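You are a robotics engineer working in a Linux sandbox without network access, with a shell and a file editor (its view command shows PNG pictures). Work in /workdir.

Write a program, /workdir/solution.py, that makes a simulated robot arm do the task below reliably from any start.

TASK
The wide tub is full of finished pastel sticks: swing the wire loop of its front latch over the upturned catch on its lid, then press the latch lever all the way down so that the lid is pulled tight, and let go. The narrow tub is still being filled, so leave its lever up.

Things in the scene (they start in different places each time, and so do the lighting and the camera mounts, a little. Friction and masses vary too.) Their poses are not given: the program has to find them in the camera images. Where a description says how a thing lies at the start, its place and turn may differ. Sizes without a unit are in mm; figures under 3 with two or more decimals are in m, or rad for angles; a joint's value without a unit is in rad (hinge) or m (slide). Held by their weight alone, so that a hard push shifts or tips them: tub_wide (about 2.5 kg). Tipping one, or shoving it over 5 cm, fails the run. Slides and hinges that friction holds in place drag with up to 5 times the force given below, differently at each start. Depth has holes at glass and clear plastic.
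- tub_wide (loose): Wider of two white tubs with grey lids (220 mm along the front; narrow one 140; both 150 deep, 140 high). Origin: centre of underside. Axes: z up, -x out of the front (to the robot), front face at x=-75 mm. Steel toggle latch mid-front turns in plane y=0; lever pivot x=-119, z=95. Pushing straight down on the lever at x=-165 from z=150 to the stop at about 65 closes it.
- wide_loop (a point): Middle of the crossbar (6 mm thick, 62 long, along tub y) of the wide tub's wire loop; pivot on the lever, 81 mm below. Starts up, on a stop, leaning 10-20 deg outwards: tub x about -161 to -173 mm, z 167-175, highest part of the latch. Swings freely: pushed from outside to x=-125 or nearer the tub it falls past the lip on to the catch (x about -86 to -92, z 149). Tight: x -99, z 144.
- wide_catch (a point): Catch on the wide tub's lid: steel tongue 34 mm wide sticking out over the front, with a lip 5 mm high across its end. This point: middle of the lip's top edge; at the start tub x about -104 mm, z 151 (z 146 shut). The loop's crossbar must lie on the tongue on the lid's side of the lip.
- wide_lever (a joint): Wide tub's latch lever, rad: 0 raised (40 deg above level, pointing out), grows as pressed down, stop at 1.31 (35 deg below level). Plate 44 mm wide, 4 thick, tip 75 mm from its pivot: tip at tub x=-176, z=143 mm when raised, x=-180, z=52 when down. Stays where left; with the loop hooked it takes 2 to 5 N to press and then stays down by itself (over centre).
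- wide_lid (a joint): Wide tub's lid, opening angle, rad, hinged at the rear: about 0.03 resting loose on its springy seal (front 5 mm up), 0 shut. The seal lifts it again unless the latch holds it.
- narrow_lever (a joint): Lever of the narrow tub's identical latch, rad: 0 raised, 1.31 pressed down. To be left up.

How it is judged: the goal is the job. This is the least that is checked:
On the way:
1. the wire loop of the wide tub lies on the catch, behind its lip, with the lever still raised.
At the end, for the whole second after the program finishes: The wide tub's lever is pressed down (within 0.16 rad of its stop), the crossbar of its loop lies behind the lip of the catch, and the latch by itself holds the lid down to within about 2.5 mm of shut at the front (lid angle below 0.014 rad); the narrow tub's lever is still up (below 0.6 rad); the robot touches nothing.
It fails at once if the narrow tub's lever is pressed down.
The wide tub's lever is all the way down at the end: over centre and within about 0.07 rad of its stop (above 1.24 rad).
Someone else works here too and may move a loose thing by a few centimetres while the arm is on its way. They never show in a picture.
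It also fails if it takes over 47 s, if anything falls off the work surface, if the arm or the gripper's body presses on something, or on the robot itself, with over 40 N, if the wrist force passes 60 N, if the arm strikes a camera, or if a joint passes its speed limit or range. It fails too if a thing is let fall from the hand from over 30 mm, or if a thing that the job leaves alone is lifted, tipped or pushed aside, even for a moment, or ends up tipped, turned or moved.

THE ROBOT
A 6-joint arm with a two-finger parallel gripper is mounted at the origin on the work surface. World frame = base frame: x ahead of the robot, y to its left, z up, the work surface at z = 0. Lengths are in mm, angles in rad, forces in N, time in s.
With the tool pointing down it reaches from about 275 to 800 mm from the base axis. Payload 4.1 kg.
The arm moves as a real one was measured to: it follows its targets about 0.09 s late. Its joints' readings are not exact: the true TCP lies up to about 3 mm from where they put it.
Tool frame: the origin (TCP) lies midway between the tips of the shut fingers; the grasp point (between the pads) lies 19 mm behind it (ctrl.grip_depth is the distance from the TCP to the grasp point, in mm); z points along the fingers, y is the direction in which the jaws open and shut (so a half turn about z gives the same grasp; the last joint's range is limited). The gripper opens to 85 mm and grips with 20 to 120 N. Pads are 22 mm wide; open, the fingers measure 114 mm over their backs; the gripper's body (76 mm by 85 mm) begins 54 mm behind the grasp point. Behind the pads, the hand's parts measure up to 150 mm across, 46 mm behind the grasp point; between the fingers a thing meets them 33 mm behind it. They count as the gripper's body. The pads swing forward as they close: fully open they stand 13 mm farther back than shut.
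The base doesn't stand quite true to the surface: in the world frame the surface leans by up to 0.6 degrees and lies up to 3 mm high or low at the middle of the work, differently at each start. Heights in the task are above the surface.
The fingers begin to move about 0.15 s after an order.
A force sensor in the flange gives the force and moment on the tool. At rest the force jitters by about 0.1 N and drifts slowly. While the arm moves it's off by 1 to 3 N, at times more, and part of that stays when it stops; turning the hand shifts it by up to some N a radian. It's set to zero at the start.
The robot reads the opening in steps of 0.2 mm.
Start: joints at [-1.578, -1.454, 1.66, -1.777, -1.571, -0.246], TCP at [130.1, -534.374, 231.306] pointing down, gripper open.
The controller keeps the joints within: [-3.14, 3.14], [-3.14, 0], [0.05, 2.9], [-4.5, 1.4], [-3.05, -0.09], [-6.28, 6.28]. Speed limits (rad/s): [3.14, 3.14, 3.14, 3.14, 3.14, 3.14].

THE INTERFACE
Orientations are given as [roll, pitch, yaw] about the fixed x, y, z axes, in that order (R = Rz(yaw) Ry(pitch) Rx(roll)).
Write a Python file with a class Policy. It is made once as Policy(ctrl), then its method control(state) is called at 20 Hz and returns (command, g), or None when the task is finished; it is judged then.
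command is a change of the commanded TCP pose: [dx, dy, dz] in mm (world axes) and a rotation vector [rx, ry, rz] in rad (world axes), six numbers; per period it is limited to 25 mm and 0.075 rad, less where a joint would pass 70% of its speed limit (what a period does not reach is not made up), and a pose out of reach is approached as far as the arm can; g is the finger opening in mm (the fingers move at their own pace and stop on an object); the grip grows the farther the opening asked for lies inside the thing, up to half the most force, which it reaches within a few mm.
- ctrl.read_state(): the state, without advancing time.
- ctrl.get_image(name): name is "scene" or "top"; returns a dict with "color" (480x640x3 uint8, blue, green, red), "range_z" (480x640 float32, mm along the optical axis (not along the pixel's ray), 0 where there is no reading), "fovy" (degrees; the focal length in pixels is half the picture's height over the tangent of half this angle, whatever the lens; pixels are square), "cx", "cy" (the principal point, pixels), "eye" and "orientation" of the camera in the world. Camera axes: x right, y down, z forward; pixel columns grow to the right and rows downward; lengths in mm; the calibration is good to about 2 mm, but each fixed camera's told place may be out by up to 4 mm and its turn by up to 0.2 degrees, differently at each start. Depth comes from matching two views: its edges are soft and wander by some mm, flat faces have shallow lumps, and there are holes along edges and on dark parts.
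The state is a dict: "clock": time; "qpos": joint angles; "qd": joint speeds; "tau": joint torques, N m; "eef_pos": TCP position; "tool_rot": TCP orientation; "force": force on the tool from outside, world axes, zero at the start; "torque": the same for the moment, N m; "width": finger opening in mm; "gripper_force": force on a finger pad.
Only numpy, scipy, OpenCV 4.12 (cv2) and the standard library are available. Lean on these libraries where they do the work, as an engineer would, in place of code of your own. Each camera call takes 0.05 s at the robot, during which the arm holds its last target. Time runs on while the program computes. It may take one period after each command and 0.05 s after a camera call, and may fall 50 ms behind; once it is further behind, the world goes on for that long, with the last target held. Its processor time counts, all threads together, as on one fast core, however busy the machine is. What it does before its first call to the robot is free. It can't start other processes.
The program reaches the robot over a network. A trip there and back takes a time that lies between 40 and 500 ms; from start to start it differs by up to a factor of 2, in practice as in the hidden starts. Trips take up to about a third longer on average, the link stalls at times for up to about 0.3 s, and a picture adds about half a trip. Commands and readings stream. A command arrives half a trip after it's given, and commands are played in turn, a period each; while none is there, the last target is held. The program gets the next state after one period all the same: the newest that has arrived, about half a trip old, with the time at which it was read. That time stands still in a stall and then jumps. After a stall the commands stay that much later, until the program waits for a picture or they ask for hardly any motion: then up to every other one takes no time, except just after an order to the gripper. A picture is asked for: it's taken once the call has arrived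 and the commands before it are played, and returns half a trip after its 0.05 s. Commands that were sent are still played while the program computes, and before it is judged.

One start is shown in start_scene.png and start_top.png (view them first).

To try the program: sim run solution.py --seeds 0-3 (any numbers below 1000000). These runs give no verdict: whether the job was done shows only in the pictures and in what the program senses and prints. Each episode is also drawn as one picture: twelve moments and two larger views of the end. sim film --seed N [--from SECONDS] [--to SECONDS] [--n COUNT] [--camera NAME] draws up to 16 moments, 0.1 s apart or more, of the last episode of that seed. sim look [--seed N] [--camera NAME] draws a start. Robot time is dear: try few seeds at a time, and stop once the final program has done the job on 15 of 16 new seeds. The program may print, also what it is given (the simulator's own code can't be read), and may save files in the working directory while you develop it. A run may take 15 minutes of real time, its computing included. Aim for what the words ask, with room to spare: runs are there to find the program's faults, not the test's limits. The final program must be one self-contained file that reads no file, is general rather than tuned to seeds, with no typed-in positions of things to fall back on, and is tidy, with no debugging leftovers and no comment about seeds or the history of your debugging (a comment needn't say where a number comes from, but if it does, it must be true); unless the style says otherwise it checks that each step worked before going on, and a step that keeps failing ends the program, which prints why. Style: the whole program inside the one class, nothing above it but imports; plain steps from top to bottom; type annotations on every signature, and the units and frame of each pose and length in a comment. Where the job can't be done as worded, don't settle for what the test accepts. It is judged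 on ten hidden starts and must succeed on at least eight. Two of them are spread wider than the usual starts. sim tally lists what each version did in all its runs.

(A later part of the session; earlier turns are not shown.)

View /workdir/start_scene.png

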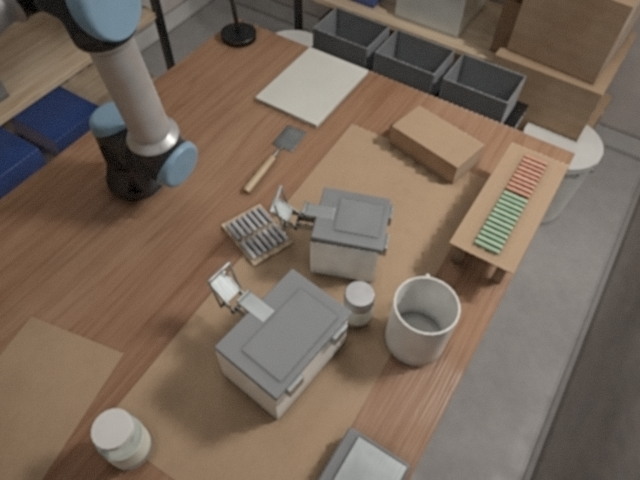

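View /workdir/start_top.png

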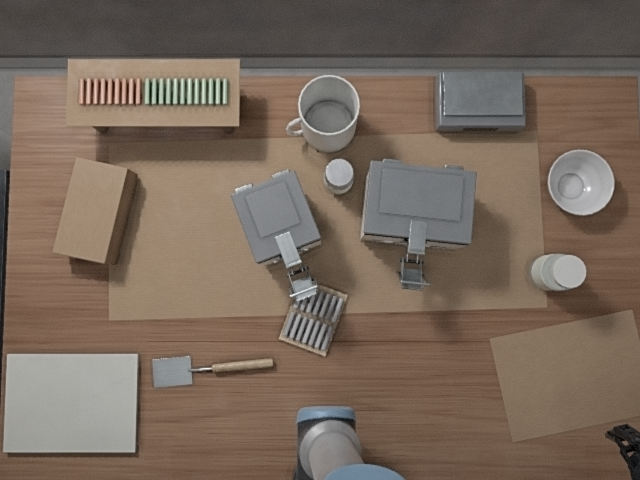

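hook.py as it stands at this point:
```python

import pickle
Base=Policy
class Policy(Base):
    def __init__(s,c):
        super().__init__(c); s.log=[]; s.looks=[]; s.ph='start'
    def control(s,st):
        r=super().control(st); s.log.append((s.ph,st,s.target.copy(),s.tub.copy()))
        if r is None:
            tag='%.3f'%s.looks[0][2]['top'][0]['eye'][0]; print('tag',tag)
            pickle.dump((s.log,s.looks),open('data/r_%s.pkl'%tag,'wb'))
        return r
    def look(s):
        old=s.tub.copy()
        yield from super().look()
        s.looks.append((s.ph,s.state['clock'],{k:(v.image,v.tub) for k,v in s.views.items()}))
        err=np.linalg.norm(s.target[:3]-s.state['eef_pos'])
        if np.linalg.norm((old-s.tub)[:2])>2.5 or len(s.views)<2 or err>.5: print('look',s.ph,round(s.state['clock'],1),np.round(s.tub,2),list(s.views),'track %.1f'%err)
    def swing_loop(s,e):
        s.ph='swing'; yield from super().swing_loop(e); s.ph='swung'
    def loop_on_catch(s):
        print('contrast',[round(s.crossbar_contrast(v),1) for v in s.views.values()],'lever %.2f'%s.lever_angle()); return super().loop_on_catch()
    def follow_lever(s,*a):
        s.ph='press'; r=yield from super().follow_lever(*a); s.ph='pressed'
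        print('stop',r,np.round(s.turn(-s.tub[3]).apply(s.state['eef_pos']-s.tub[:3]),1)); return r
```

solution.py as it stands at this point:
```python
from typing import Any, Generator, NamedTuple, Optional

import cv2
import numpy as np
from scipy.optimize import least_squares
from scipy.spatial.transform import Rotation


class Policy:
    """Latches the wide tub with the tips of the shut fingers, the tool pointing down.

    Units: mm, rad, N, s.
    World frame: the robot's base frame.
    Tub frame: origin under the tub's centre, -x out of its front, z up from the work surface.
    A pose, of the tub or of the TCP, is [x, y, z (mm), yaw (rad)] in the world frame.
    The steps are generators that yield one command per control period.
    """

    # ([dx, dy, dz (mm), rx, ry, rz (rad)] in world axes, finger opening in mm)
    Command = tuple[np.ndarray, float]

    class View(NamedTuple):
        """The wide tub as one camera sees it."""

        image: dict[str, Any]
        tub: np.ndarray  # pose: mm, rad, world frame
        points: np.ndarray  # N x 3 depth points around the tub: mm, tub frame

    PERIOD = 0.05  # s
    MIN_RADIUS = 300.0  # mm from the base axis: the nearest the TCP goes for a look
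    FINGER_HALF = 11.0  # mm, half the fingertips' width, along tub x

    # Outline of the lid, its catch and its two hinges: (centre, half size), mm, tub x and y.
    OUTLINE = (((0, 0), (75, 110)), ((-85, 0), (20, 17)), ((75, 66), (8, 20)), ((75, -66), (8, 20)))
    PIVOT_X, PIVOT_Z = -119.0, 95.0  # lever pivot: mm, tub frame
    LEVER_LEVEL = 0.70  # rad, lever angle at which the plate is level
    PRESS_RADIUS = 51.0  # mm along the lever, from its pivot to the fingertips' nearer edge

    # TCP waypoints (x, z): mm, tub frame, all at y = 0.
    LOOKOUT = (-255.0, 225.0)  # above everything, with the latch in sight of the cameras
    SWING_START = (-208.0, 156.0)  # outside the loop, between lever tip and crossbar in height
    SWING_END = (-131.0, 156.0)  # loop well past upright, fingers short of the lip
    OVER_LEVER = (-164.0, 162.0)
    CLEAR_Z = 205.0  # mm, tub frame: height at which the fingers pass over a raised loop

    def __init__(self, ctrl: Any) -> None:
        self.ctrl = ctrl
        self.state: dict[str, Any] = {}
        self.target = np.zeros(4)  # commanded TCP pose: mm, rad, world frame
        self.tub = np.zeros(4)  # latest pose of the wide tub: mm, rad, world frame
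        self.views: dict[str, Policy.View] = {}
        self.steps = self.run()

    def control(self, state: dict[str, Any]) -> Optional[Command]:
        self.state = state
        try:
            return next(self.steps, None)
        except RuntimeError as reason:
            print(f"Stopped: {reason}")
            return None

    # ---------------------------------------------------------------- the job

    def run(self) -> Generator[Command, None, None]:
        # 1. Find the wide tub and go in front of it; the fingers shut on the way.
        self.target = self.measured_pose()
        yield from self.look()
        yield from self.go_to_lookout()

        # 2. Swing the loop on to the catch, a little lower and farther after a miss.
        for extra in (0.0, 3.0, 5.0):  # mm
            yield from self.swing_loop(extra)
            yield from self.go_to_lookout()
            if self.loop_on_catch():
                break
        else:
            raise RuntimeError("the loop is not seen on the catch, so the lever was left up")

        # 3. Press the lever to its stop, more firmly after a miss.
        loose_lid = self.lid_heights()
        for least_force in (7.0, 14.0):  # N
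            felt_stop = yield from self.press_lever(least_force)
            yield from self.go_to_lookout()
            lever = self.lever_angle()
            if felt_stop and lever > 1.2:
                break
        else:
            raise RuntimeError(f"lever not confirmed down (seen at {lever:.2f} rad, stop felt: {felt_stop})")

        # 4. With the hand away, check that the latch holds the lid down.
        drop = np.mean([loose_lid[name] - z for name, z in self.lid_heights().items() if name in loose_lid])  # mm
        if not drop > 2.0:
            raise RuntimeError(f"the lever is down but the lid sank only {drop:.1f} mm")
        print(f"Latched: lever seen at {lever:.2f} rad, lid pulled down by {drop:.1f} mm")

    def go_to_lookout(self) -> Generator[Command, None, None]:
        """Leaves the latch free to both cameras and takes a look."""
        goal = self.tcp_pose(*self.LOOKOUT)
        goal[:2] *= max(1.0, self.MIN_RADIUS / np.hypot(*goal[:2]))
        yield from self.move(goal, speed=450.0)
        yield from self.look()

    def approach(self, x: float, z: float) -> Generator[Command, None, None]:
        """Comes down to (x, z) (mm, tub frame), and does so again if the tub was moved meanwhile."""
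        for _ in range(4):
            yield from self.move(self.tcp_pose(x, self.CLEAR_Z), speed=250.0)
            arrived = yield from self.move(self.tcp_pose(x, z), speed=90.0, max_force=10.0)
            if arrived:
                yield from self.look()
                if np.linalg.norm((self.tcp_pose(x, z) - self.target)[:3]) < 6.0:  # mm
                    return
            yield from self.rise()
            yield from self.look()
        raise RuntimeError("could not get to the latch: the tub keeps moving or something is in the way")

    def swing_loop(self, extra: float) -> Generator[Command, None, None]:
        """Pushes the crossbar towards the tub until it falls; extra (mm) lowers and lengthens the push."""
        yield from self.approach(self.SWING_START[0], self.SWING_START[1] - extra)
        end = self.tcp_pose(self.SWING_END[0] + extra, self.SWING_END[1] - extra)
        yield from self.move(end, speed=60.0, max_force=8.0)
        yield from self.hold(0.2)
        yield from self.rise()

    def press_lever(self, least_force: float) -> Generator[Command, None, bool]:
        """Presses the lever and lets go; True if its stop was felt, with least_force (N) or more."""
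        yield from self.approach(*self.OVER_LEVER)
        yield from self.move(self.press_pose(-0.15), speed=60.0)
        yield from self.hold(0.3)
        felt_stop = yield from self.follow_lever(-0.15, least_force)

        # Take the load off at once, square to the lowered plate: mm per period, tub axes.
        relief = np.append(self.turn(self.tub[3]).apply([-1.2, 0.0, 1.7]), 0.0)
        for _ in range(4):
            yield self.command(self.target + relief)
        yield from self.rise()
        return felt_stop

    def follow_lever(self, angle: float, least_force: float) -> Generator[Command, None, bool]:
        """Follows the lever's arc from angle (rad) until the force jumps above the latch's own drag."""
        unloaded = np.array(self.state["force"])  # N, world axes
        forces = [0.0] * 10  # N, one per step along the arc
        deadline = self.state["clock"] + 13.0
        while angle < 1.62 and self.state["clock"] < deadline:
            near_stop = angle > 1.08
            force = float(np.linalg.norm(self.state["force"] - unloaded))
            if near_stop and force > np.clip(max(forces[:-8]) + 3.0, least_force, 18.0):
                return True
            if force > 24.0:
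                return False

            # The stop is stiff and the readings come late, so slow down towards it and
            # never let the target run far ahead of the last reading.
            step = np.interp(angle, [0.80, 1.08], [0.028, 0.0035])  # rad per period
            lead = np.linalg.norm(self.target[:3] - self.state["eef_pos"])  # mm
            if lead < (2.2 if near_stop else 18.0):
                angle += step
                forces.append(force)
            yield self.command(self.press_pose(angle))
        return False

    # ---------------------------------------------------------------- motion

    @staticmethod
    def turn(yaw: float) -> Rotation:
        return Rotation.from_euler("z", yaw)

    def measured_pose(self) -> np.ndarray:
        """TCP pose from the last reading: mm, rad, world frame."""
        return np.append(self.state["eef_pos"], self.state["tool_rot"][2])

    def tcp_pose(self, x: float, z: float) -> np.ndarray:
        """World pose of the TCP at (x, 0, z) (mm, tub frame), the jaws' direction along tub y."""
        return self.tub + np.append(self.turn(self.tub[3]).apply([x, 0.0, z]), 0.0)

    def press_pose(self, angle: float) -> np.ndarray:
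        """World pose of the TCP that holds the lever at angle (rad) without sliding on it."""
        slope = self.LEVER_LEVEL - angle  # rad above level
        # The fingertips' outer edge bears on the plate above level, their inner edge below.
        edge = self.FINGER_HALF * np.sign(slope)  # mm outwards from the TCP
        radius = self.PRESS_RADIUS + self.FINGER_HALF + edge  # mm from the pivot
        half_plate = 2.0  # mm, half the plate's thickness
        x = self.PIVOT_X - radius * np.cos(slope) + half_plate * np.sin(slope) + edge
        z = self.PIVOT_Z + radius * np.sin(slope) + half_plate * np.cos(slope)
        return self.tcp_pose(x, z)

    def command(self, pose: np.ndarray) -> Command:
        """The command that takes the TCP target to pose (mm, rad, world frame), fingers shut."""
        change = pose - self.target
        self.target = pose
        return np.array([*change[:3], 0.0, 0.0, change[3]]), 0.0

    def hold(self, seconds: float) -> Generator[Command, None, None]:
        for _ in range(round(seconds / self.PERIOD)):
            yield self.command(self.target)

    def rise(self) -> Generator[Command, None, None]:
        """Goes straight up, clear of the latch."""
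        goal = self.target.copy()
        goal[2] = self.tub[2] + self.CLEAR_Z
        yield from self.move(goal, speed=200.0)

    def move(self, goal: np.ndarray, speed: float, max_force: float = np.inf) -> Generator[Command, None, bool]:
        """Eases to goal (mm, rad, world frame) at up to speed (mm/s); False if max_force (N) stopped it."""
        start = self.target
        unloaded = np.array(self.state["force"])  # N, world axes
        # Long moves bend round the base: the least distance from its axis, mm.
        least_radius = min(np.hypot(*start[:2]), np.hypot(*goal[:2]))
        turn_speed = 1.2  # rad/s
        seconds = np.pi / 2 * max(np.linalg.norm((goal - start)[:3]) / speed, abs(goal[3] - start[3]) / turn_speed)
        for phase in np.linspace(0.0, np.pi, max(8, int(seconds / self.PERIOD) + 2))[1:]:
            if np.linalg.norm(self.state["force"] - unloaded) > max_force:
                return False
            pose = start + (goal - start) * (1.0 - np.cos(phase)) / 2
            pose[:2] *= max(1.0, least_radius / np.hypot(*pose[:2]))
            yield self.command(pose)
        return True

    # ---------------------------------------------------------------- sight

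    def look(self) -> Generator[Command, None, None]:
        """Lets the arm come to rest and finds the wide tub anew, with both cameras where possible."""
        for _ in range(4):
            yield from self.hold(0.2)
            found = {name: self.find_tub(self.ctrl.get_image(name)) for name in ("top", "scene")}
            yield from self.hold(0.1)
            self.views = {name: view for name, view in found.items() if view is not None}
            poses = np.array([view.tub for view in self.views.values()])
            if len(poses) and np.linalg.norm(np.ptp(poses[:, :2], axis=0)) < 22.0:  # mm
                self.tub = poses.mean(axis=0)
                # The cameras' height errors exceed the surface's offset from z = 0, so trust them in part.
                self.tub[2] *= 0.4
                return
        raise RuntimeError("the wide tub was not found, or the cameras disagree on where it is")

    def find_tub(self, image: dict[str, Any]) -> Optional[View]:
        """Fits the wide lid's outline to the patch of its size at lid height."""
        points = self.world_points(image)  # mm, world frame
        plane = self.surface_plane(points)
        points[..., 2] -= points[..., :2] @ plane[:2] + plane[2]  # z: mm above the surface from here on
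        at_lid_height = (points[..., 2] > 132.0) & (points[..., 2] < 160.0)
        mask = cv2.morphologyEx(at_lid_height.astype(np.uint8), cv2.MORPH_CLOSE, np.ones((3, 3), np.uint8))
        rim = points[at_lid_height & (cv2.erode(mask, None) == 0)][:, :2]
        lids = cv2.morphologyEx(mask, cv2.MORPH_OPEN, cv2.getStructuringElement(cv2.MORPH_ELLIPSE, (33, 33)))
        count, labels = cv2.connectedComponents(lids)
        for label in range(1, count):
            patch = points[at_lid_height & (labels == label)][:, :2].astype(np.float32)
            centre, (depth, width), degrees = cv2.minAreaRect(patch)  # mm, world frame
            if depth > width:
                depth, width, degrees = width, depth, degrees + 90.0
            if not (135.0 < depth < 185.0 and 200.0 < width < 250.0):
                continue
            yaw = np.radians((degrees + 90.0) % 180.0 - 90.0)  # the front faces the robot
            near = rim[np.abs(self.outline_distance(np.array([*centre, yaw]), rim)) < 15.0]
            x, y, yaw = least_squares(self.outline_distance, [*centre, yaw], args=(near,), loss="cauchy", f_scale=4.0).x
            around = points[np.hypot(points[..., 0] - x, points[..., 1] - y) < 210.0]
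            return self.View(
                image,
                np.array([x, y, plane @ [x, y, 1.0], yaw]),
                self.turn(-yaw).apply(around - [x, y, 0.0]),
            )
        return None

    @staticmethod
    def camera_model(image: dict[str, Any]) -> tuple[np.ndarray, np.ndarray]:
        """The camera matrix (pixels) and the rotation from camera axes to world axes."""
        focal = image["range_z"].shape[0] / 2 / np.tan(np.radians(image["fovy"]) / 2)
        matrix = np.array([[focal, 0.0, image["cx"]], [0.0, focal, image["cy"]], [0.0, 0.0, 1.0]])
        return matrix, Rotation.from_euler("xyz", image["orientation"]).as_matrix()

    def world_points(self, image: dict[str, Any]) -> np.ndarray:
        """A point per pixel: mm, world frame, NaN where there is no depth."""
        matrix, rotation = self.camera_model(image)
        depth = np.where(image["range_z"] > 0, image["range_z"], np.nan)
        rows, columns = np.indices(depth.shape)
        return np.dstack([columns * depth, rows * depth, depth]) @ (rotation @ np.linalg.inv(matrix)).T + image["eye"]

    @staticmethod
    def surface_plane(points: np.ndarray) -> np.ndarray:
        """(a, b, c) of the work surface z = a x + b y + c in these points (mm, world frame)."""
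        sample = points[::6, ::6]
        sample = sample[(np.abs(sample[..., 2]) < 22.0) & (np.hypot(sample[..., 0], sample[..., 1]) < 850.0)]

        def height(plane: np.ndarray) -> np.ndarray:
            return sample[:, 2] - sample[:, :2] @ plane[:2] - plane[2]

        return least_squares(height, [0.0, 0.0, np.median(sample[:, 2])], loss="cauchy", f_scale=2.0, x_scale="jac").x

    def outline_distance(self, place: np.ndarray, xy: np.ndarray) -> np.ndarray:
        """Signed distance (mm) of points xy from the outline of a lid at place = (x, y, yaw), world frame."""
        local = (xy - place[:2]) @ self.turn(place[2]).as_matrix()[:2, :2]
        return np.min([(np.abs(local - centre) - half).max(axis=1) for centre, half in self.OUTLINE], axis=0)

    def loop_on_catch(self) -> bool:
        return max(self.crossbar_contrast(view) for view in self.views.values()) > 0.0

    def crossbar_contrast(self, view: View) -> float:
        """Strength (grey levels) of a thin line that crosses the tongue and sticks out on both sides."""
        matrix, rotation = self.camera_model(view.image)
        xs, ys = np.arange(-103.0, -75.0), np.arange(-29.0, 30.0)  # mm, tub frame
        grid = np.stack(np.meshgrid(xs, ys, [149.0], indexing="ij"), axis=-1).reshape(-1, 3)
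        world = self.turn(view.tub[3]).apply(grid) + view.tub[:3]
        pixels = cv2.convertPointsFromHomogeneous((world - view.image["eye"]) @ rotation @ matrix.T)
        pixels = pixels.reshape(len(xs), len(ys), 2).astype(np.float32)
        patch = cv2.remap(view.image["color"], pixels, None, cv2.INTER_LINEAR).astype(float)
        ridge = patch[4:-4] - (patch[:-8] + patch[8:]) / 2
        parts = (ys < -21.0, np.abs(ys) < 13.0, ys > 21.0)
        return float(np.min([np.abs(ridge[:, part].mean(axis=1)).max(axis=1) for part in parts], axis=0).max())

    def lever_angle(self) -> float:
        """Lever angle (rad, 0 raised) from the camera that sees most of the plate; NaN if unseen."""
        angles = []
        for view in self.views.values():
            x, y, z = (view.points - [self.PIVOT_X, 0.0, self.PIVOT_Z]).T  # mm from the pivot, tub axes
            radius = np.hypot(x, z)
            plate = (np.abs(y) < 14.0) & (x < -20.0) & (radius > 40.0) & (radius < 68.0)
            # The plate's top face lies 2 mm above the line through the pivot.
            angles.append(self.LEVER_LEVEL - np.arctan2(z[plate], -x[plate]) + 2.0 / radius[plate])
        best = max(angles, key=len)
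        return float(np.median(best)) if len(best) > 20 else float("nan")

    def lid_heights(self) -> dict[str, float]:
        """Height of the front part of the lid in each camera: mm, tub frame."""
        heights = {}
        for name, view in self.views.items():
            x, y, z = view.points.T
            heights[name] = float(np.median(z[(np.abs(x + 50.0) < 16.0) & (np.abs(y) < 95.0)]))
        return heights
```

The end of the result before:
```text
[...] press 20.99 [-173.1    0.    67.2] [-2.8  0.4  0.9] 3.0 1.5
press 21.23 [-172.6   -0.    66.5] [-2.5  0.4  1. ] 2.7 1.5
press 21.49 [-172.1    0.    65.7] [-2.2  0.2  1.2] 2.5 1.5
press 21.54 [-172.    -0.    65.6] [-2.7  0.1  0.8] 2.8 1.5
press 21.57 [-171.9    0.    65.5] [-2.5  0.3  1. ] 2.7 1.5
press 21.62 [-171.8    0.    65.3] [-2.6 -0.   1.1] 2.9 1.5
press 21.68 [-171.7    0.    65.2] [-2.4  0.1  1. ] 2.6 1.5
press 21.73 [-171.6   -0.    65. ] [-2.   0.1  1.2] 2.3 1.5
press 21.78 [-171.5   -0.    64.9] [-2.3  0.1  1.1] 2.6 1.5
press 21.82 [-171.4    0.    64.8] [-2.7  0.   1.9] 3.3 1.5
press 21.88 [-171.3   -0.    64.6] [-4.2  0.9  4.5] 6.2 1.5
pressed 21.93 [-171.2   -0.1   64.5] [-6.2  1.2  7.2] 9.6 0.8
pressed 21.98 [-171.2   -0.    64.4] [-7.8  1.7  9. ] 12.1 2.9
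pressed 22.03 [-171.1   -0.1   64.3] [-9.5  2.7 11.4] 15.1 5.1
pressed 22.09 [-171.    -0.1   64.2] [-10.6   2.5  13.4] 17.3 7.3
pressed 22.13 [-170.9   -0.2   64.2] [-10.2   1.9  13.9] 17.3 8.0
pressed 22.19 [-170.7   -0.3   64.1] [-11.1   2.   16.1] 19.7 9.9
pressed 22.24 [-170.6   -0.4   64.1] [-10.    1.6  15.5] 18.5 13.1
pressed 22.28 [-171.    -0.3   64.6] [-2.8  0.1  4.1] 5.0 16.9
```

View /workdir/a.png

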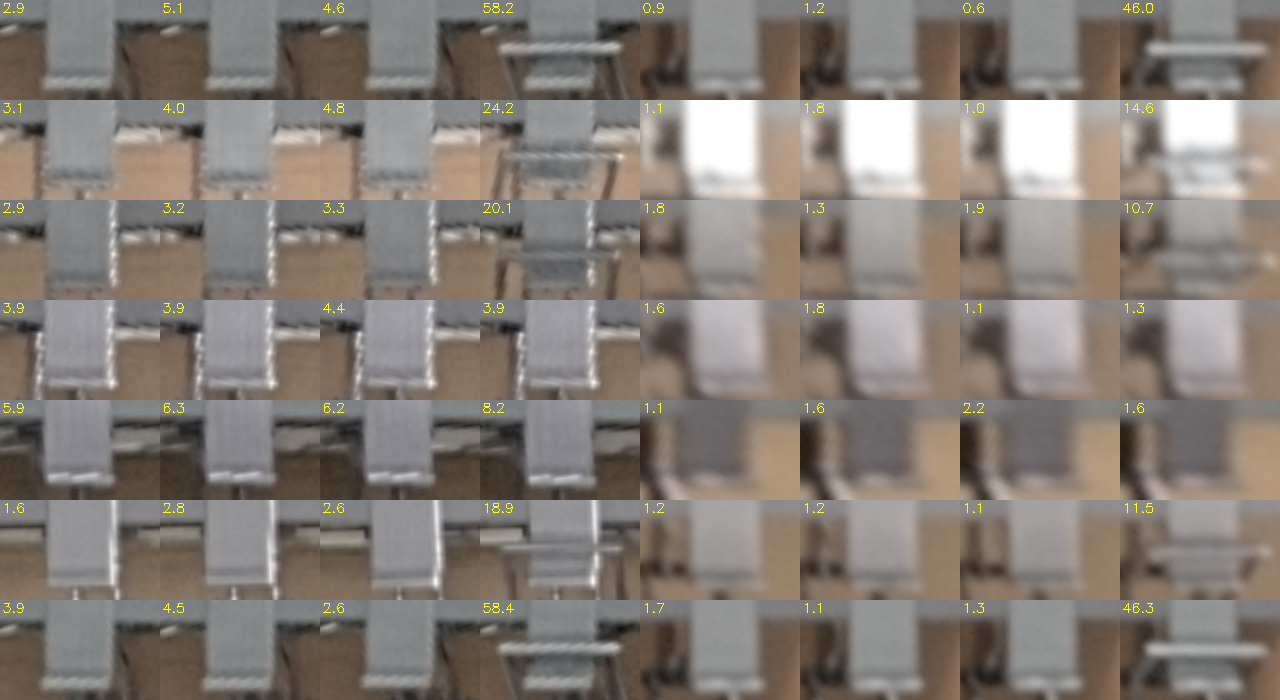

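```bash
cd /workdir; python - <<'E'
import pickle,numpy as np
from solution import Policy
np.set_printoptions(suppress=True,precision=1)
log,L=pickle.load(open('data/r_432.182.pkl','rb'))
print([l[:2] for l in L])
for ph,st,tg,tub in log[4:85:3]: print(ph,round(st['clock'],2),Policy.turn(-tub[3]).apply(st['eef_pos']-tub[:3]))
E
sim film --seed 3 --from 3.0 --to 4.5 --n 12 --camera top
```

```text
[('start', 0.6), ('start', 3.0833), ('swing', 5.0), ('swing', 6.0583), ('swing', 7.975), ('swung', 11.7417), ('swung', 13.7917), ('pressed', 24.3083)]
start 0.16 [ 130.1 -534.4  231.3]
start 0.64 [-498.  -335.3  231.4]
start 0.79 [-497.5 -334.6  231.3]
start 0.94 [-492.5 -327.7  231.2]
start 1.1 [-479.2 -309.4  230.8]
start 1.24 [-460.8 -284.1  230.4]
start 1.39 [-436.1 -250.2  229.8]
start 1.55 [-405.9 -208.6  229. ]
start 1.69 [-377.  -168.8  228.3]
start 1.83 [-348.1 -129.   227.5]
start 1.99 [-317.8  -87.2  226.7]
start 2.14 [-292.4  -53.4  226.1]
start 2.3 [-271.5  -25.5  225.5]
start 2.44 [-260.2   -8.5  225.2]
start 2.59 [-255.4   -0.6  225. ]
swing 3.08 [-254.6   -1.6  225.1]
swing 3.24 [-253.9   -1.7  224.8]
swing 3.38 [-239.5   -1.4  218.9]
swing 3.54 [-213.2   -0.2  207.1]
swing 3.69 [-208.1    0.   203.5]
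swing 3.83 [-208.    -0.   197.3]
swing 3.99 [-208.    -0.   185.7]
swing 4.13 [-208.    -0.   173.8]
swing 4.28 [-208.1    0.   163. ]
swing 4.44 [-208.1    0.   157. ]
swing 4.95 [-208.   -0.  156.]
swing 5.09 [-197.3  -18.5  156.1]
picture: /workdir/pics/part_0_3.png
```

View /workdir/pics/part_0_3.png

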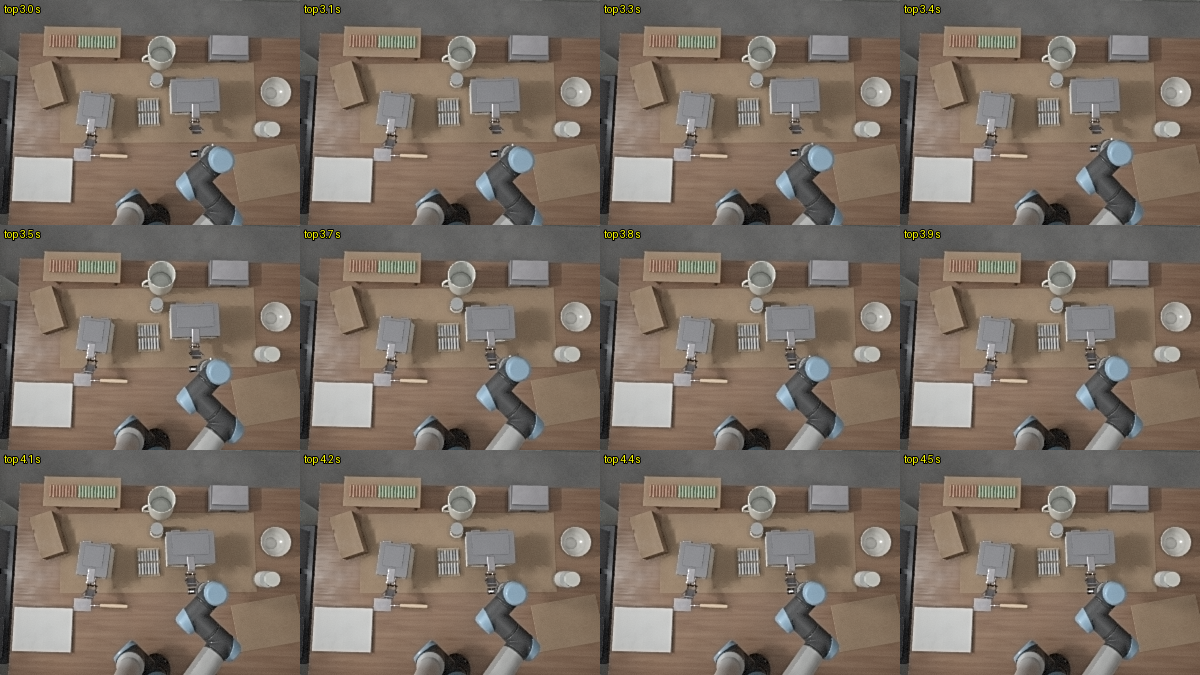

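```bash
cd /workdir; python - <<'E'
s=open('solution.py').read()
def rep(a,b):
    global s
    assert s.count(a)==1,a
    s=s.replace(a,b)
rep('''go in front of it; the fingers shut on the way.
        self.target = self.measured_pose()
        yield from self.look()
        yield from self.go_to_lookout()
''','''go above its latch; the fingers shut on the way.
        self.target = self.measured_pose()
        yield from self.look()
        yield from self.move(self.tcp_pose(self.OVER_LEVER[0], self.LOOKOUT[1]), speed=430.0)
        yield from self.look()
''')
rep("speed=450.0","speed=250.0")
rep('''            arrived = yield from self.move(self.tcp_pose(x, z), speed=90.0, max_force=10.0)
            if arrived:
                yield from self.look()
                if np.linalg.norm((self.tcp_pose(x, z) - self.target)[:3]) < 6.0:  # mm
                    return
            yield from self.rise()
            yield from self.look()
''','''            yield from self.look()
            if not self.is_at(x, self.CLEAR_Z):
                continue
            arrived = yield from self.move(self.tcp_pose(x, z), speed=90.0, max_force=10.0)
            if arrived:
                yield from self.look()
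                if self.is_at(x, z):
                    return
            yield from self.rise()
''')
rep('''    def press_pose(''','''    def is_at(self, x: float, z: float) -> bool:
        """Whether the TCP target is within 6 mm of (x, 0, z) (mm, tub frame)."""
        return bool(np.linalg.norm((self.tcp_pose(x, z) - self.target)[:3]) < 6.0)

    def press_pose(''')
a=s.index("        start = self.target\n"); b=s.index("        return True\n\n    # ------",a)
s=s[:a]+'''        # Interpolating [radius (mm), bearing (rad), z (mm), yaw (rad)] bends long moves round the base.
        start, end = (np.array([np.hypot(x, y), np.arctan2(y, x), z, yaw]) for x, y, z, yaw in (self.target, goal))
        span = end - start
        length = np.linalg.norm(span[:3] * [1.0, max(start[0], end[0]), 1.0])  # mm, an upper bound
        turn_speed = 1.2  # rad/s
        seconds = np.pi / 2 * max(length / speed, abs(span[3]) / turn_speed)
        unloaded = np.array(self.state["force"])  # N, world axes
        for phase in np.linspace(0.0, np.pi, max(8, int(seconds / self.PERIOD) + 2))[1:]:
            if np.linalg.norm(self.state["force"] - unloaded) > max_force:
                return False
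            radius, bearing, z, yaw = start + span * (1.0 - np.cos(phase)) / 2
            yield self.command(np.array([radius * np.cos(bearing), radius * np.sin(bearing), z, yaw]))
'''+s[b:]
rep('''            yield from self.hold(0.1)
''','''            yield from self.hold(0.1)
            # The controller drops any motion it cannot make, so carry on from where the arm really is.
            if np.linalg.norm(self.target[:3] - self.state["eef_pos"]) > 2.0 and np.abs(self.state["qd"]).max() < 0.01:
                self.target = self.measured_pose()
''')
rep('''        return max(self.crossbar_contrast(view) for view in self.views.values()) > 0.0
''','''        """Whether either camera sees the crossbar lying behind the lip."""
        least = {"top": 9.0, "scene": 4.5}  # grey levels; the scene camera's picture is softer
        return any(self.crossbar_contrast(view) > least[name] for name, view in self.views.items())
''')
rep("np.arange(-103.0, -75.0)","np.arange(-100.0, -77.0)")
open('solution.py','w').write(s)
h=open('hook.py').read()
h=h.replace("s.ph='swing';","print('empty',[round(s.crossbar_contrast(v),1) for v in s.views.values()]); s.ph='swing';").replace("import pickle","import pickle; np.set_printoptions(suppress=True)")
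open('hook.py','w').write(h)
E
cat solution.py hook.py > dev.py; sim run dev.py --seeds 2,4,5,6,7
```

```text
seed 2: ran (27.92 s)
  peaks (forces smoothed over 0.04 s; joint_speed as a share of its limit): {'wrist_N': 16.17, 'joint_speed': 0.24}; upsets: ['tub_wide was moved 19 mm at 16.6 s']
  printed:
    look start 0.7 [573.06 121.29  -0.63  -0.24] ['top', 'scene'] track 0.0
    empty [1.8, 1.9]
    contrast [20.1, 11.8] lever 0.16
    stop True [-167.7    0.    60.3]
    look pressed 26.4 [589.43 112.58  -0.67  -0.25] ['top', 'scene'] track 0.0
    Latched: lever seen at 1.30 rad, lid pulled down by 3.4 mm
    tag 429.434
seed 4: ran (25.74 s)
  peaks (forces smoothed over 0.04 s; joint_speed as a share of its limit): {'wrist_N': 17.86, 'joint_speed': 0.24}
  printed:
    look start 0.7 [574.75 245.25   0.05  -0.16] ['top', 'scene'] track 0.0
    empty [4.0, 1.3]
    contrast [26.8, 7.7] lever 0.06
    stop True [-173.7    0.1   69.2]
    Latched: lever seen at 1.29 rad, lid pulled down by 3.4 mm
    tag 430.257
seed 5: ran (26.55 s)
  peaks (forces smoothed over 0.04 s; joint_speed as a share of its limit): {'wrist_N': 18.19, 'joint_speed': 0.24}
  printed:
    look start 0.8 [588.26 299.02   0.12   0.11] ['top', 'scene'] track 0.0
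    empty [6.8, 1.2]
    contrast [95.9, 14.7] lever 0.14
    stop True [-172.4    0.2   68. ]
    Latched: lever seen at 1.32 rad, lid pulled down by 3.4 mm
    tag 431.174
seed 6: ran (23.69 s)
  peaks (forces smoothed over 0.04 s; joint_speed as a share of its limit): {'wrist_N': 22.88, 'joint_speed': 0.23}
  printed:
    look start 0.6 [ 564.19 -230.96    2.93   -0.06] ['top', 'scene'] track 0.0
    empty [1.4, 1.8]
    contrast [23.8, 17.2] lever 0.18
    stop True [-172.9   -0.2   67.6]
    Latched: lever seen at 1.35 rad, lid pulled down by 3.6 mm
    tag 468.103
seed 7: ran (25.91 s)
  peaks (forces smoothed over 0.04 s; joint_speed as a share of its limit): {'wrist_N': 14.54, 'joint_speed': 0.24}
  printed:
    look start 0.7 [ 639.61 -122.6     1.8    -0.16] ['top', 'scene'] track 0.0
    empty [1.5, 2.6]
    contrast [15.2, 6.8] lever 0.10
    stop True [-171.2    0.    64.7]
    Latched: lever seen at 1.30 rad, lid pulled down by 2.8 mm
    tag 413.378
seed 2 drawn, picture: /workdir/pics/film_18_2.png
seed 4 drawn, picture: /workdir/pics/film_18_4.png
seed 5 drawn, picture: /workdir/pics/film_18_5.png
seed 6 drawn, picture: /workdir/pics/film_18_6.png
seed 7 drawn, picture: /workdir/pics/film_18_7.png
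5 run
```

```bash
cd /workdir; python - <<'E'
import pickle,numpy as np
from solution import Policy
np.set_printoptions(suppress=True,precision=1)
log,L=pickle.load(open('data/r_429.434.pkl','rb'))
print([l[:2] for l in L])
for ph,st,tg,tub in log[::4]:
    if 13<st['clock']<20: print(ph,round(st['clock'],2),Policy.turn(-tub[3]).apply(st['eef_pos']-tub[:3]),st['force'],round(st['gripper_force'],1))
log,_=pickle.load(open(f'data/r_468.103.pkl','rb'))
I=[i for i,l in enumerate(log) if l[0]=='press']; f0=log[I[0]][1]['force']
for i in I[:-8:6]+list(range(I[-8],I[-1]+9)):
        ph,st,tg,tub=log[i]; T=Policy.turn(-tub[3])
        print(ph,round(st['clock'],2),T.apply(st['eef_pos']-tub[:3]),T.apply(st['force']-f0),round(np.linalg.norm(st['force']-f0),1),round(np.linalg.norm(tg[:3]-st['eef_pos']),1))
E
```

View /workdir/pics/film_18_2.png

```text
[('start', 0.7333), ('start', 4.8167), ('swing', 5.8167), ('swing', 7.3417), ('swung', 11.525), ('swung', 12.8083), ('swung', 14.2417), ('pressed', 26.3667)]
swung 13.11 [-163.8    0.7  201.6] [0.5 0.6 0.7] 0.0
swung 13.32 [-163.9    0.5  187.9] [0.5 1.5 0.2] 0.0
swung 13.52 [-164.     0.2  172.6] [-0.4  1.1  0.3] 0.0
swung 13.71 [-164.    -0.   163.1] [ 0.   0.9 -0.6] 0.0
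swung 14.24 [-164.2   -0.5  162. ] [ 0.6  1.2 -0.4] 0.0
swung 14.45 [-163.7   -0.4  161.5] [ 0.3  1.2 -0.1] 0.0
swung 14.65 [-158.1   -0.2  155.1] [0.4 1.2 0.4] 0.0
swung 14.85 [-154.8   -0.1  151.2] [-0.5  1.1 -0.4] 0.0
press 15.05 [-154.7   -0.   151.2] [-0.3  1.3 -0.2] 0.0
press 15.25 [-158.9   -0.   147.4] [ 0.1  1.2 -0.2] 0.0
press 15.44 [-164.2   -0.   141.6] [0.5 1.4 0.9] 0.0
press 15.65 [-169.2   -0.   134.8] [0.  1.4 1.6] 0.6
press 15.85 [-173.3    0.   127.8] [-1.   2.1  2.3] 0.6
press 16.05 [-176.5    0.   120.3] [-1.   1.7  2.4] 0.6
press 16.25 [-178.9    0.1  112.4] [-0.2  1.6  1.7] 0.7
press 16.44 [-180.3    0.1  104.8] [-0.1  2.8  1.8] 1.0
press 16.64 [-180.8    0.2   97.1] [0.5 2.1 2. ] 1.0
press 16.79 [-180.7    0.1   92.6] [1.1 1.6 1.9] 1.0
press 17.05 [-180.3    0.1   88. ] [0.6 1.6 2.3] 1.0
press 17.19 [-179.9    0.1   85.6] [0.4 1.9 1.9] 1.0
press 17.44 [-179.2    0.1   82.1] [0.  2.1 1.1] 0.9
press 17.64 [-178.7    0.1   80.2] [-0.1  2.2  1.6] 0.9
press 17.84 [-178.4    0.1   78.9] [-0.4  2.6  1.8] 0.9
press 18.05 [-178.1    0.1   78. ] [-0.3  2.6  1.8] 0.8
press 18.25 [-177.9    0.1   77.3] [-0.4  3.   2.3] 0.8
press 18.44 [-177.6    0.1   76.7] [-0.8  3.1  2.3] 0.8
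press 18.63 [-177.4    0.1   76. ] [-0.9  3.3  1.5] 0.8
press 18.85 [-177.1    0.1   75.3] [-0.9  3.2  1.6] 0.8
press 18.97 [-177.     0.1   74.9] [-1.1  3.7  1.5] 0.8
press 19.25 [-176.7    0.1   74.1] [-1.6  3.4  1.3] 0.8
press 19.43 [-176.4    0.1   73.5] [-1.4  3.1  1.1] 0.8
press 19.64 [-176.1    0.1   72.8] [-1.8  3.1  0.8] 0.8
press 19.84 [-175.8    0.1   72.2] [-1.7  2.6  1.1] 0.7
press 13.31 [-154.7    0.   151.1] [0. 0. 0.] 0.0 2.0
press 13.61 [-158.8   -0.   147.4] [0.  0.3 0.2] 0.3 8.7
press 13.91 [-166.9    0.   138.1] [ 0.1 -0.2 -0.1] 0.3 8.7
press 14.19 [-172.8   -0.1  128.6] [-1.5  2.3  5.9] 6.5 9.7
press 14.51 [-177.8   -0.1  116.5] [-3.3  2.   5.9] 7.0 8.9
press 14.59 [-178.8   -0.1  113.2] [-3.6  2.2  6.2] 7.5 17.3
press 15.11 [-181.    -0.    99.4] [-4.9  2.5  6. ] 8.1 11.5
press 15.41 [-180.8   -0.1   90.3] [-2.8  2.8  7.1] 8.1 7.6
press 15.7 [-179.8   -0.1   84.4] [-3.1  2.8  6.6] 7.9 4.6
press 16.01 [-178.9   -0.1   80.8] [-2.4  1.7  5.8] 6.5 2.7
press 16.31 [-178.3   -0.1   78.9] [-3.1  1.7  6. ] 7.0 1.7
press 16.6 [-177.9   -0.1   77.7] [-2.5  1.8  5.7] 6.5 1.6
press 16.91 [-177.5   -0.1   76.7] [-2.3  1.5  5.6] 6.2 1.6
press 17.2 [-177.1   -0.1   75.7] [-2.5  1.5  5.5] 6.2 1.6
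press 17.5 [-176.7   -0.1   74.7] [-2.2  2.1  5.4] 6.2 1.6
press 17.81 [-176.3   -0.1   73.7] [-2.8  1.6  5.1] 6.1 1.6
press 18.11 [-175.8   -0.1   72.8] [-2.8  1.5  4.8] 5.8 1.5
press 18.4 [-175.3   -0.1   71.8] [-2.7  1.7  5.7] 6.5 1.6
press 18.7 [-174.8   -0.1   70.9] [-2.8  1.6  5.4] 6.4 1.6
press 19.0 [-174.3   -0.1   70. ] [-3.   1.2  5.1] 6.0 1.6
press 19.3 [-173.8   -0.1   69. ] [-2.1  1.8  5.4] 6.1 1.6
press 19.41 [-173.6   -0.1   68.7] [-2.3  1.7  5.9] 6.5 1.5
press 19.45 [-173.5   -0.1   68.6] [-2.1  1.5  5.5] 6.1 1.6
press 19.51 [-173.4   -0.1   68.4] [-2.4  1.7  5.4] 6.2 1.5
press 19.56 [-173.3   -0.1   68.2] [-2.   1.3  5.4] 5.9 1.5
press 19.6 [-173.2   -0.1   68.1] [-2.1  1.3  5.7] 6.2 1.6
press 19.66 [-173.1   -0.1   67.9] [-2.   1.5  5.4] 6.0 1.5
press 19.7 [-173.    -0.1   67.8] [-3.   1.6  6.8] 7.6 1.6
press 19.75 [-173.    -0.1   67.7] [-4.5  2.4  9.7] 11.0 1.6
pressed 19.81 [-172.9   -0.2   67.6] [-6.4  2.8 12.4] 14.3 0.7
pressed 19.85 [-172.8   -0.2   67.5] [-7.8  3.6 14.8] 17.1 2.8
pressed 19.91 [-172.7   -0.2   67.4] [-7.9  3.4 16.6] 18.7 5.0
pressed 19.95 [-172.6   -0.3   67.4] [-8.7  3.1 17.3] 19.6 7.2
pressed 20.01 [-172.5   -0.4   67.3] [-9.6  2.9 19.5] 22.0 7.9
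pressed 20.06 [-172.4   -0.5   67.3] [-10.    3.2  20.7] 23.2 9.9
pressed 20.1 [-172.3   -0.6   67.2] [-9.6  2.9 21.4] 23.6 13.3
pressed 20.15 [-172.6   -0.5   67.7] [-1.3  0.8  7.1] 7.3 17.4
```

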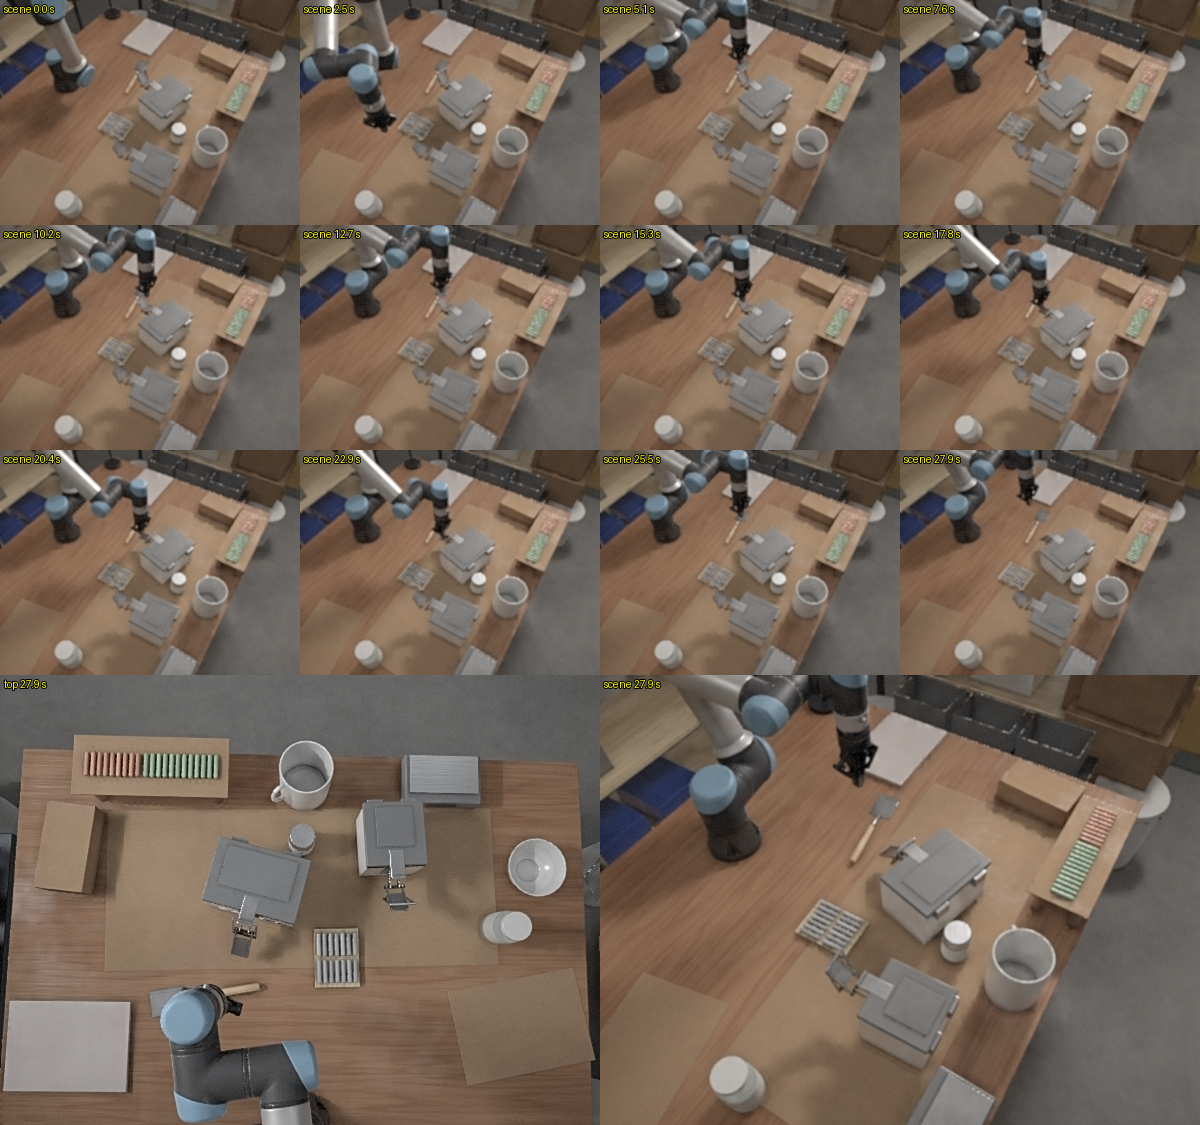

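```bash
cd /workdir; python - <<'E'
s=open('solution.py').read()
def rep(a,b):
    global s
    assert s.count(a)==1,a
    s=s.replace(a,b)
rep('''go above its latch;''','''go in front of its latch;''')
rep('''self.tcp_pose(self.OVER_LEVER[0], self.LOOKOUT[1]), speed=430.0)
        yield from self.look()
''','''self.tcp_pose(self.SWING_START[0], self.LOOKOUT[1]), speed=450.0)
''')
rep('''(7.0, 14.0):  # N
''','''(7.0, 13.0):  # N
            if self.state["clock"] > self.LATEST_PRESS:
                raise RuntimeError("the lever is not confirmed down and there is no time left to press it")
''')
rep("lever > 1.2:","lever > 1.24:")
rep('''    PERIOD = 0.05  # s
''','''    PERIOD = 0.05  # s
    LATEST_PRESS = 33.0  # s, a press begun later would overrun the time allowed
    TOLERANCE = 6.0  # mm the TCP may be off its place at the latch before the tub counts as moved
''')
rep('''    def is_at(self, x: float, z: float) -> bool:
        """Whether the TCP target is within 6 mm of (x, 0, z) (mm, tub frame)."""
        return bool(np.linalg.norm((self.tcp_pose(x, z) - self.target)[:3]) < 6.0)
''','''    def is_at(self, pose: np.ndarray) -> bool:
        """Whether the TCP target is at the position of pose (mm, rad, world frame)."""
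        return bool(np.linalg.norm((pose - self.target)[:3]) < self.TOLERANCE)
''')
rep("self.is_at(x, self.CLEAR_Z)","self.is_at(self.tcp_pose(x, self.CLEAR_Z))")
rep("self.is_at(x, z)","self.is_at(self.tcp_pose(x, z))")
a=s.index("        yield from self.move(self.press_pose(-0.15)"); b=s.index("    # ---------------------------------------------------------------- motion")
s=s[:a]+'''        yield from self.move(self.press_pose(self.ARC_START), speed=60.0)
        yield from self.hold(0.2)
        unloaded = np.array(self.state["force"])  # N, world axes
        felt_stop = False

        # Press most of the way, and finish only if the tub has stayed in its place.
        drag = yield from self.follow_lever(unloaded)
        if drag < self.JAM_FORCE:
            yield from self.look()
            if self.is_at(self.press_pose(self.ARC_CREEP)):
                felt_stop = yield from self.creep_to_stop(unloaded, drag, least_force)

        # Take the load off at once, square to the lowered plate: mm per period, tub axes.
        relief = np.append(self.turn(self.tub[3]).apply([-1.2, 0.0, 1.7]), 0.0)
        for _ in range(4):
            yield self.command(self.target + relief)
        yield from self.rise()
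        return felt_stop

    def follow_lever(self, unloaded: np.ndarray) -> Generator[Command, None, float]:
        """Follows the lever's arc to short of its stop; returns the largest force met (N)."""
        angle, drag = self.ARC_START, 0.0
        deadline = self.state["clock"] + 6.0
        while angle < self.ARC_CREEP and drag < self.JAM_FORCE and self.state["clock"] < deadline:
            if self.lead() < 18.0:  # mm
                angle += np.interp(angle, [0.80, self.ARC_CREEP], [0.028, 0.008])  # rad per period
            yield self.command(self.press_pose(angle))
            drag = max(drag, self.load(unloaded))
        return drag

    def creep_to_stop(self, unloaded: np.ndarray, drag: float, least_force: float) -> Generator[Command, None, bool]:
        """Creeps on along the arc; True once the force jumps above the latch's own drag (N)."""
        angle, step = self.ARC_CREEP, 0.0035  # rad, rad per period
        forces = [drag] * 9  # N, one per step
        deadline = self.state["clock"] + 9.0
        while angle < self.ARC_END and self.state["clock"] < deadline:
            force = self.load(unloaded)
            if force > np.clip(max(forces[:-8]) + 3.0, least_force, self.JAM_FORCE):
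                return True
            # The stop is stiff and readings come late or stall, so the target must not run far ahead.
            if self.lead() > 2.2:  # mm
                yield self.command(self.target)
                continue
            forces.append(force)
            yield self.command(self.target + self.press_pose(angle + step) - self.press_pose(angle))
            angle += step
        return False

'''+s[b:]
rep('''nearer edge
''','''nearer edge
    ARC_START, ARC_CREEP, ARC_END = -0.15, 1.08, 1.62  # rad: above the lever, short of its stop, past it
    JAM_FORCE = 20.0  # N on the lever, about what starts to tilt the tub
''')
rep('''    def tcp_pose(''','''    def lead(self) -> float:
        """Distance (mm) from the last reading of the TCP to its target."""
        return float(np.linalg.norm(self.target[:3] - self.state["eef_pos"]))

    def load(self, unloaded: np.ndarray) -> float:
        """Force on the tool (N) beyond the reading unloaded (N, world axes)."""
        return float(np.linalg.norm(self.state["force"] - unloaded))

    def tcp_pose(''')
rep('''if np.linalg.norm(self.state["force"] - unloaded) > max_force''','if self.load(unloaded) > max_force')
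rep('''if np.linalg.norm(self.target[:3] - self.state["eef_pos"]) > 2.0''','if self.lead() > 2.0')
open('solution.py','w').write(s)
h=open('hook.py').read()
h=h[:h.index("    def follow_lever")]+'''    def follow_lever(s,*a):
        s.ph='press'; r=yield from super().follow_lever(*a); print('drag %.1f'%r); return r
    def creep_to_stop(s,*a):
        r=yield from super().creep_to_stop(*a); s.ph='pressed'
        print('stop',r,np.round(s.turn(-s.tub[3]).apply(s.state['eef_pos']-s.tub[:3]),1)); return r
'''
open('hook.py','w').write(h)
E
cat > inj.py <<'E'

B2=Policy
class Policy(B2):
    left=8; sw=True
    def press_pose(s,a):
        if s.ph=='press' and a>0.55 and s.left and MODE[0]=='p':
            s.left-=1; s.tub=s.tub+np.append(s.turn(s.tub[3]).apply(MODE[1]),0)/8
        return super().press_pose(a)
    def approach(s,x,z):
        yield from super().approach(x,z)
        if MODE[0]=='s' and s.sw:
            s.sw=False; s.tub=s.tub+np.append(s.turn(s.tub[3]).apply(MODE[1]),0); yield from s.move(s.tcp_pose(x,z),200.)
E
i=8; for m in "('p',[28,0,0])" "('p',[-28,8,0])" "('s',[0,0,30])"; do (cat solution.py hook.py inj.py; echo "MODE=$m") > devi.py; sim run devi.py --seeds $i; i=$((i+1)); done
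```

```text
seed 8: ran (35.73 s)
  peaks (forces smoothed over 0.04 s; joint_speed as a share of its limit): {'wrist_N': 20.65, 'joint_speed': 0.25}; upsets: ['tub_wide was moved 16 mm at 17.0 s']
  printed:
    look start 0.8 [616.24 256.11  -0.68   0.16] ['top', 'scene'] track 0.0
    empty [9.2, 0.2]
    contrast [18.7, 22.4] lever 0.10
    drag 13.8
    look press 18.9 [626.24 269.54  -0.69   0.19] ['top', 'scene'] track 1.2
    drag 1.5
    stop True [-173.8    2.    69.3]
    Latched: lever seen at 1.33 rad, lid pulled down by 3.4 mm
    tag 457.433
seed 8 drawn, picture: /workdir/pics/film_19_8.png
1 run
seed 9: ran (29.29 s)
  peaks (forces smoothed over 0.04 s; joint_speed as a share of its limit): {'wrist_N': 18.09, 'joint_speed': 0.21}; upsets: ['tub_wide was moved 22 mm at 24.1 s']
  printed:
    look start 0.6 [ 588.74 -137.9     1.05    0.17] ['top', 'scene'] track 0.0
    empty [2.6, 0.9]
    contrast [32.0, 14.9] lever 0.14
    drag 7.7
    look press 16.5 [ 590.45 -137.27    0.97    0.17] ['top', 'scene'] track 0.4
    drag 11.4
    look press 25.4 [ 572.39 -147.99    1.11    0.16] ['top', 'scene'] track 1.1
    Stopped: lever not confirmed down (seen at 1.32 rad, stop felt: False)
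    tag 438.748
seed 9 drawn, picture: /workdir/pics/film_20_9.png
1 run
seed 10: ran (33.81 s)
  peaks (forces smoothed over 0.04 s; joint_speed as a share of its limit): {'wrist_N': 24.6, 'joint_speed': 0.25}
  printed:
    look start 0.7 [599.85 198.75   2.15  -0.23] ['top', 'scene'] track 0.0
    empty [3.4, 1.1]
    contrast [2.6, 1.5] lever 0.25
    empty [2.6, 1.5]
    contrast [17.2, 12.6] lever 0.17
    drag 5.6
    look press 26.8 [600.41 196.85   2.05  -0.21] ['top', 'scene'] track 0.6
    stop True [-174.9    2.9   70.4]
    Latched: lever seen at 1.28 rad, lid pulled down by 3.5 mm
    tag 466.451
seed 10 drawn, picture: /workdir/pics/film_21_10.png
1 run
```

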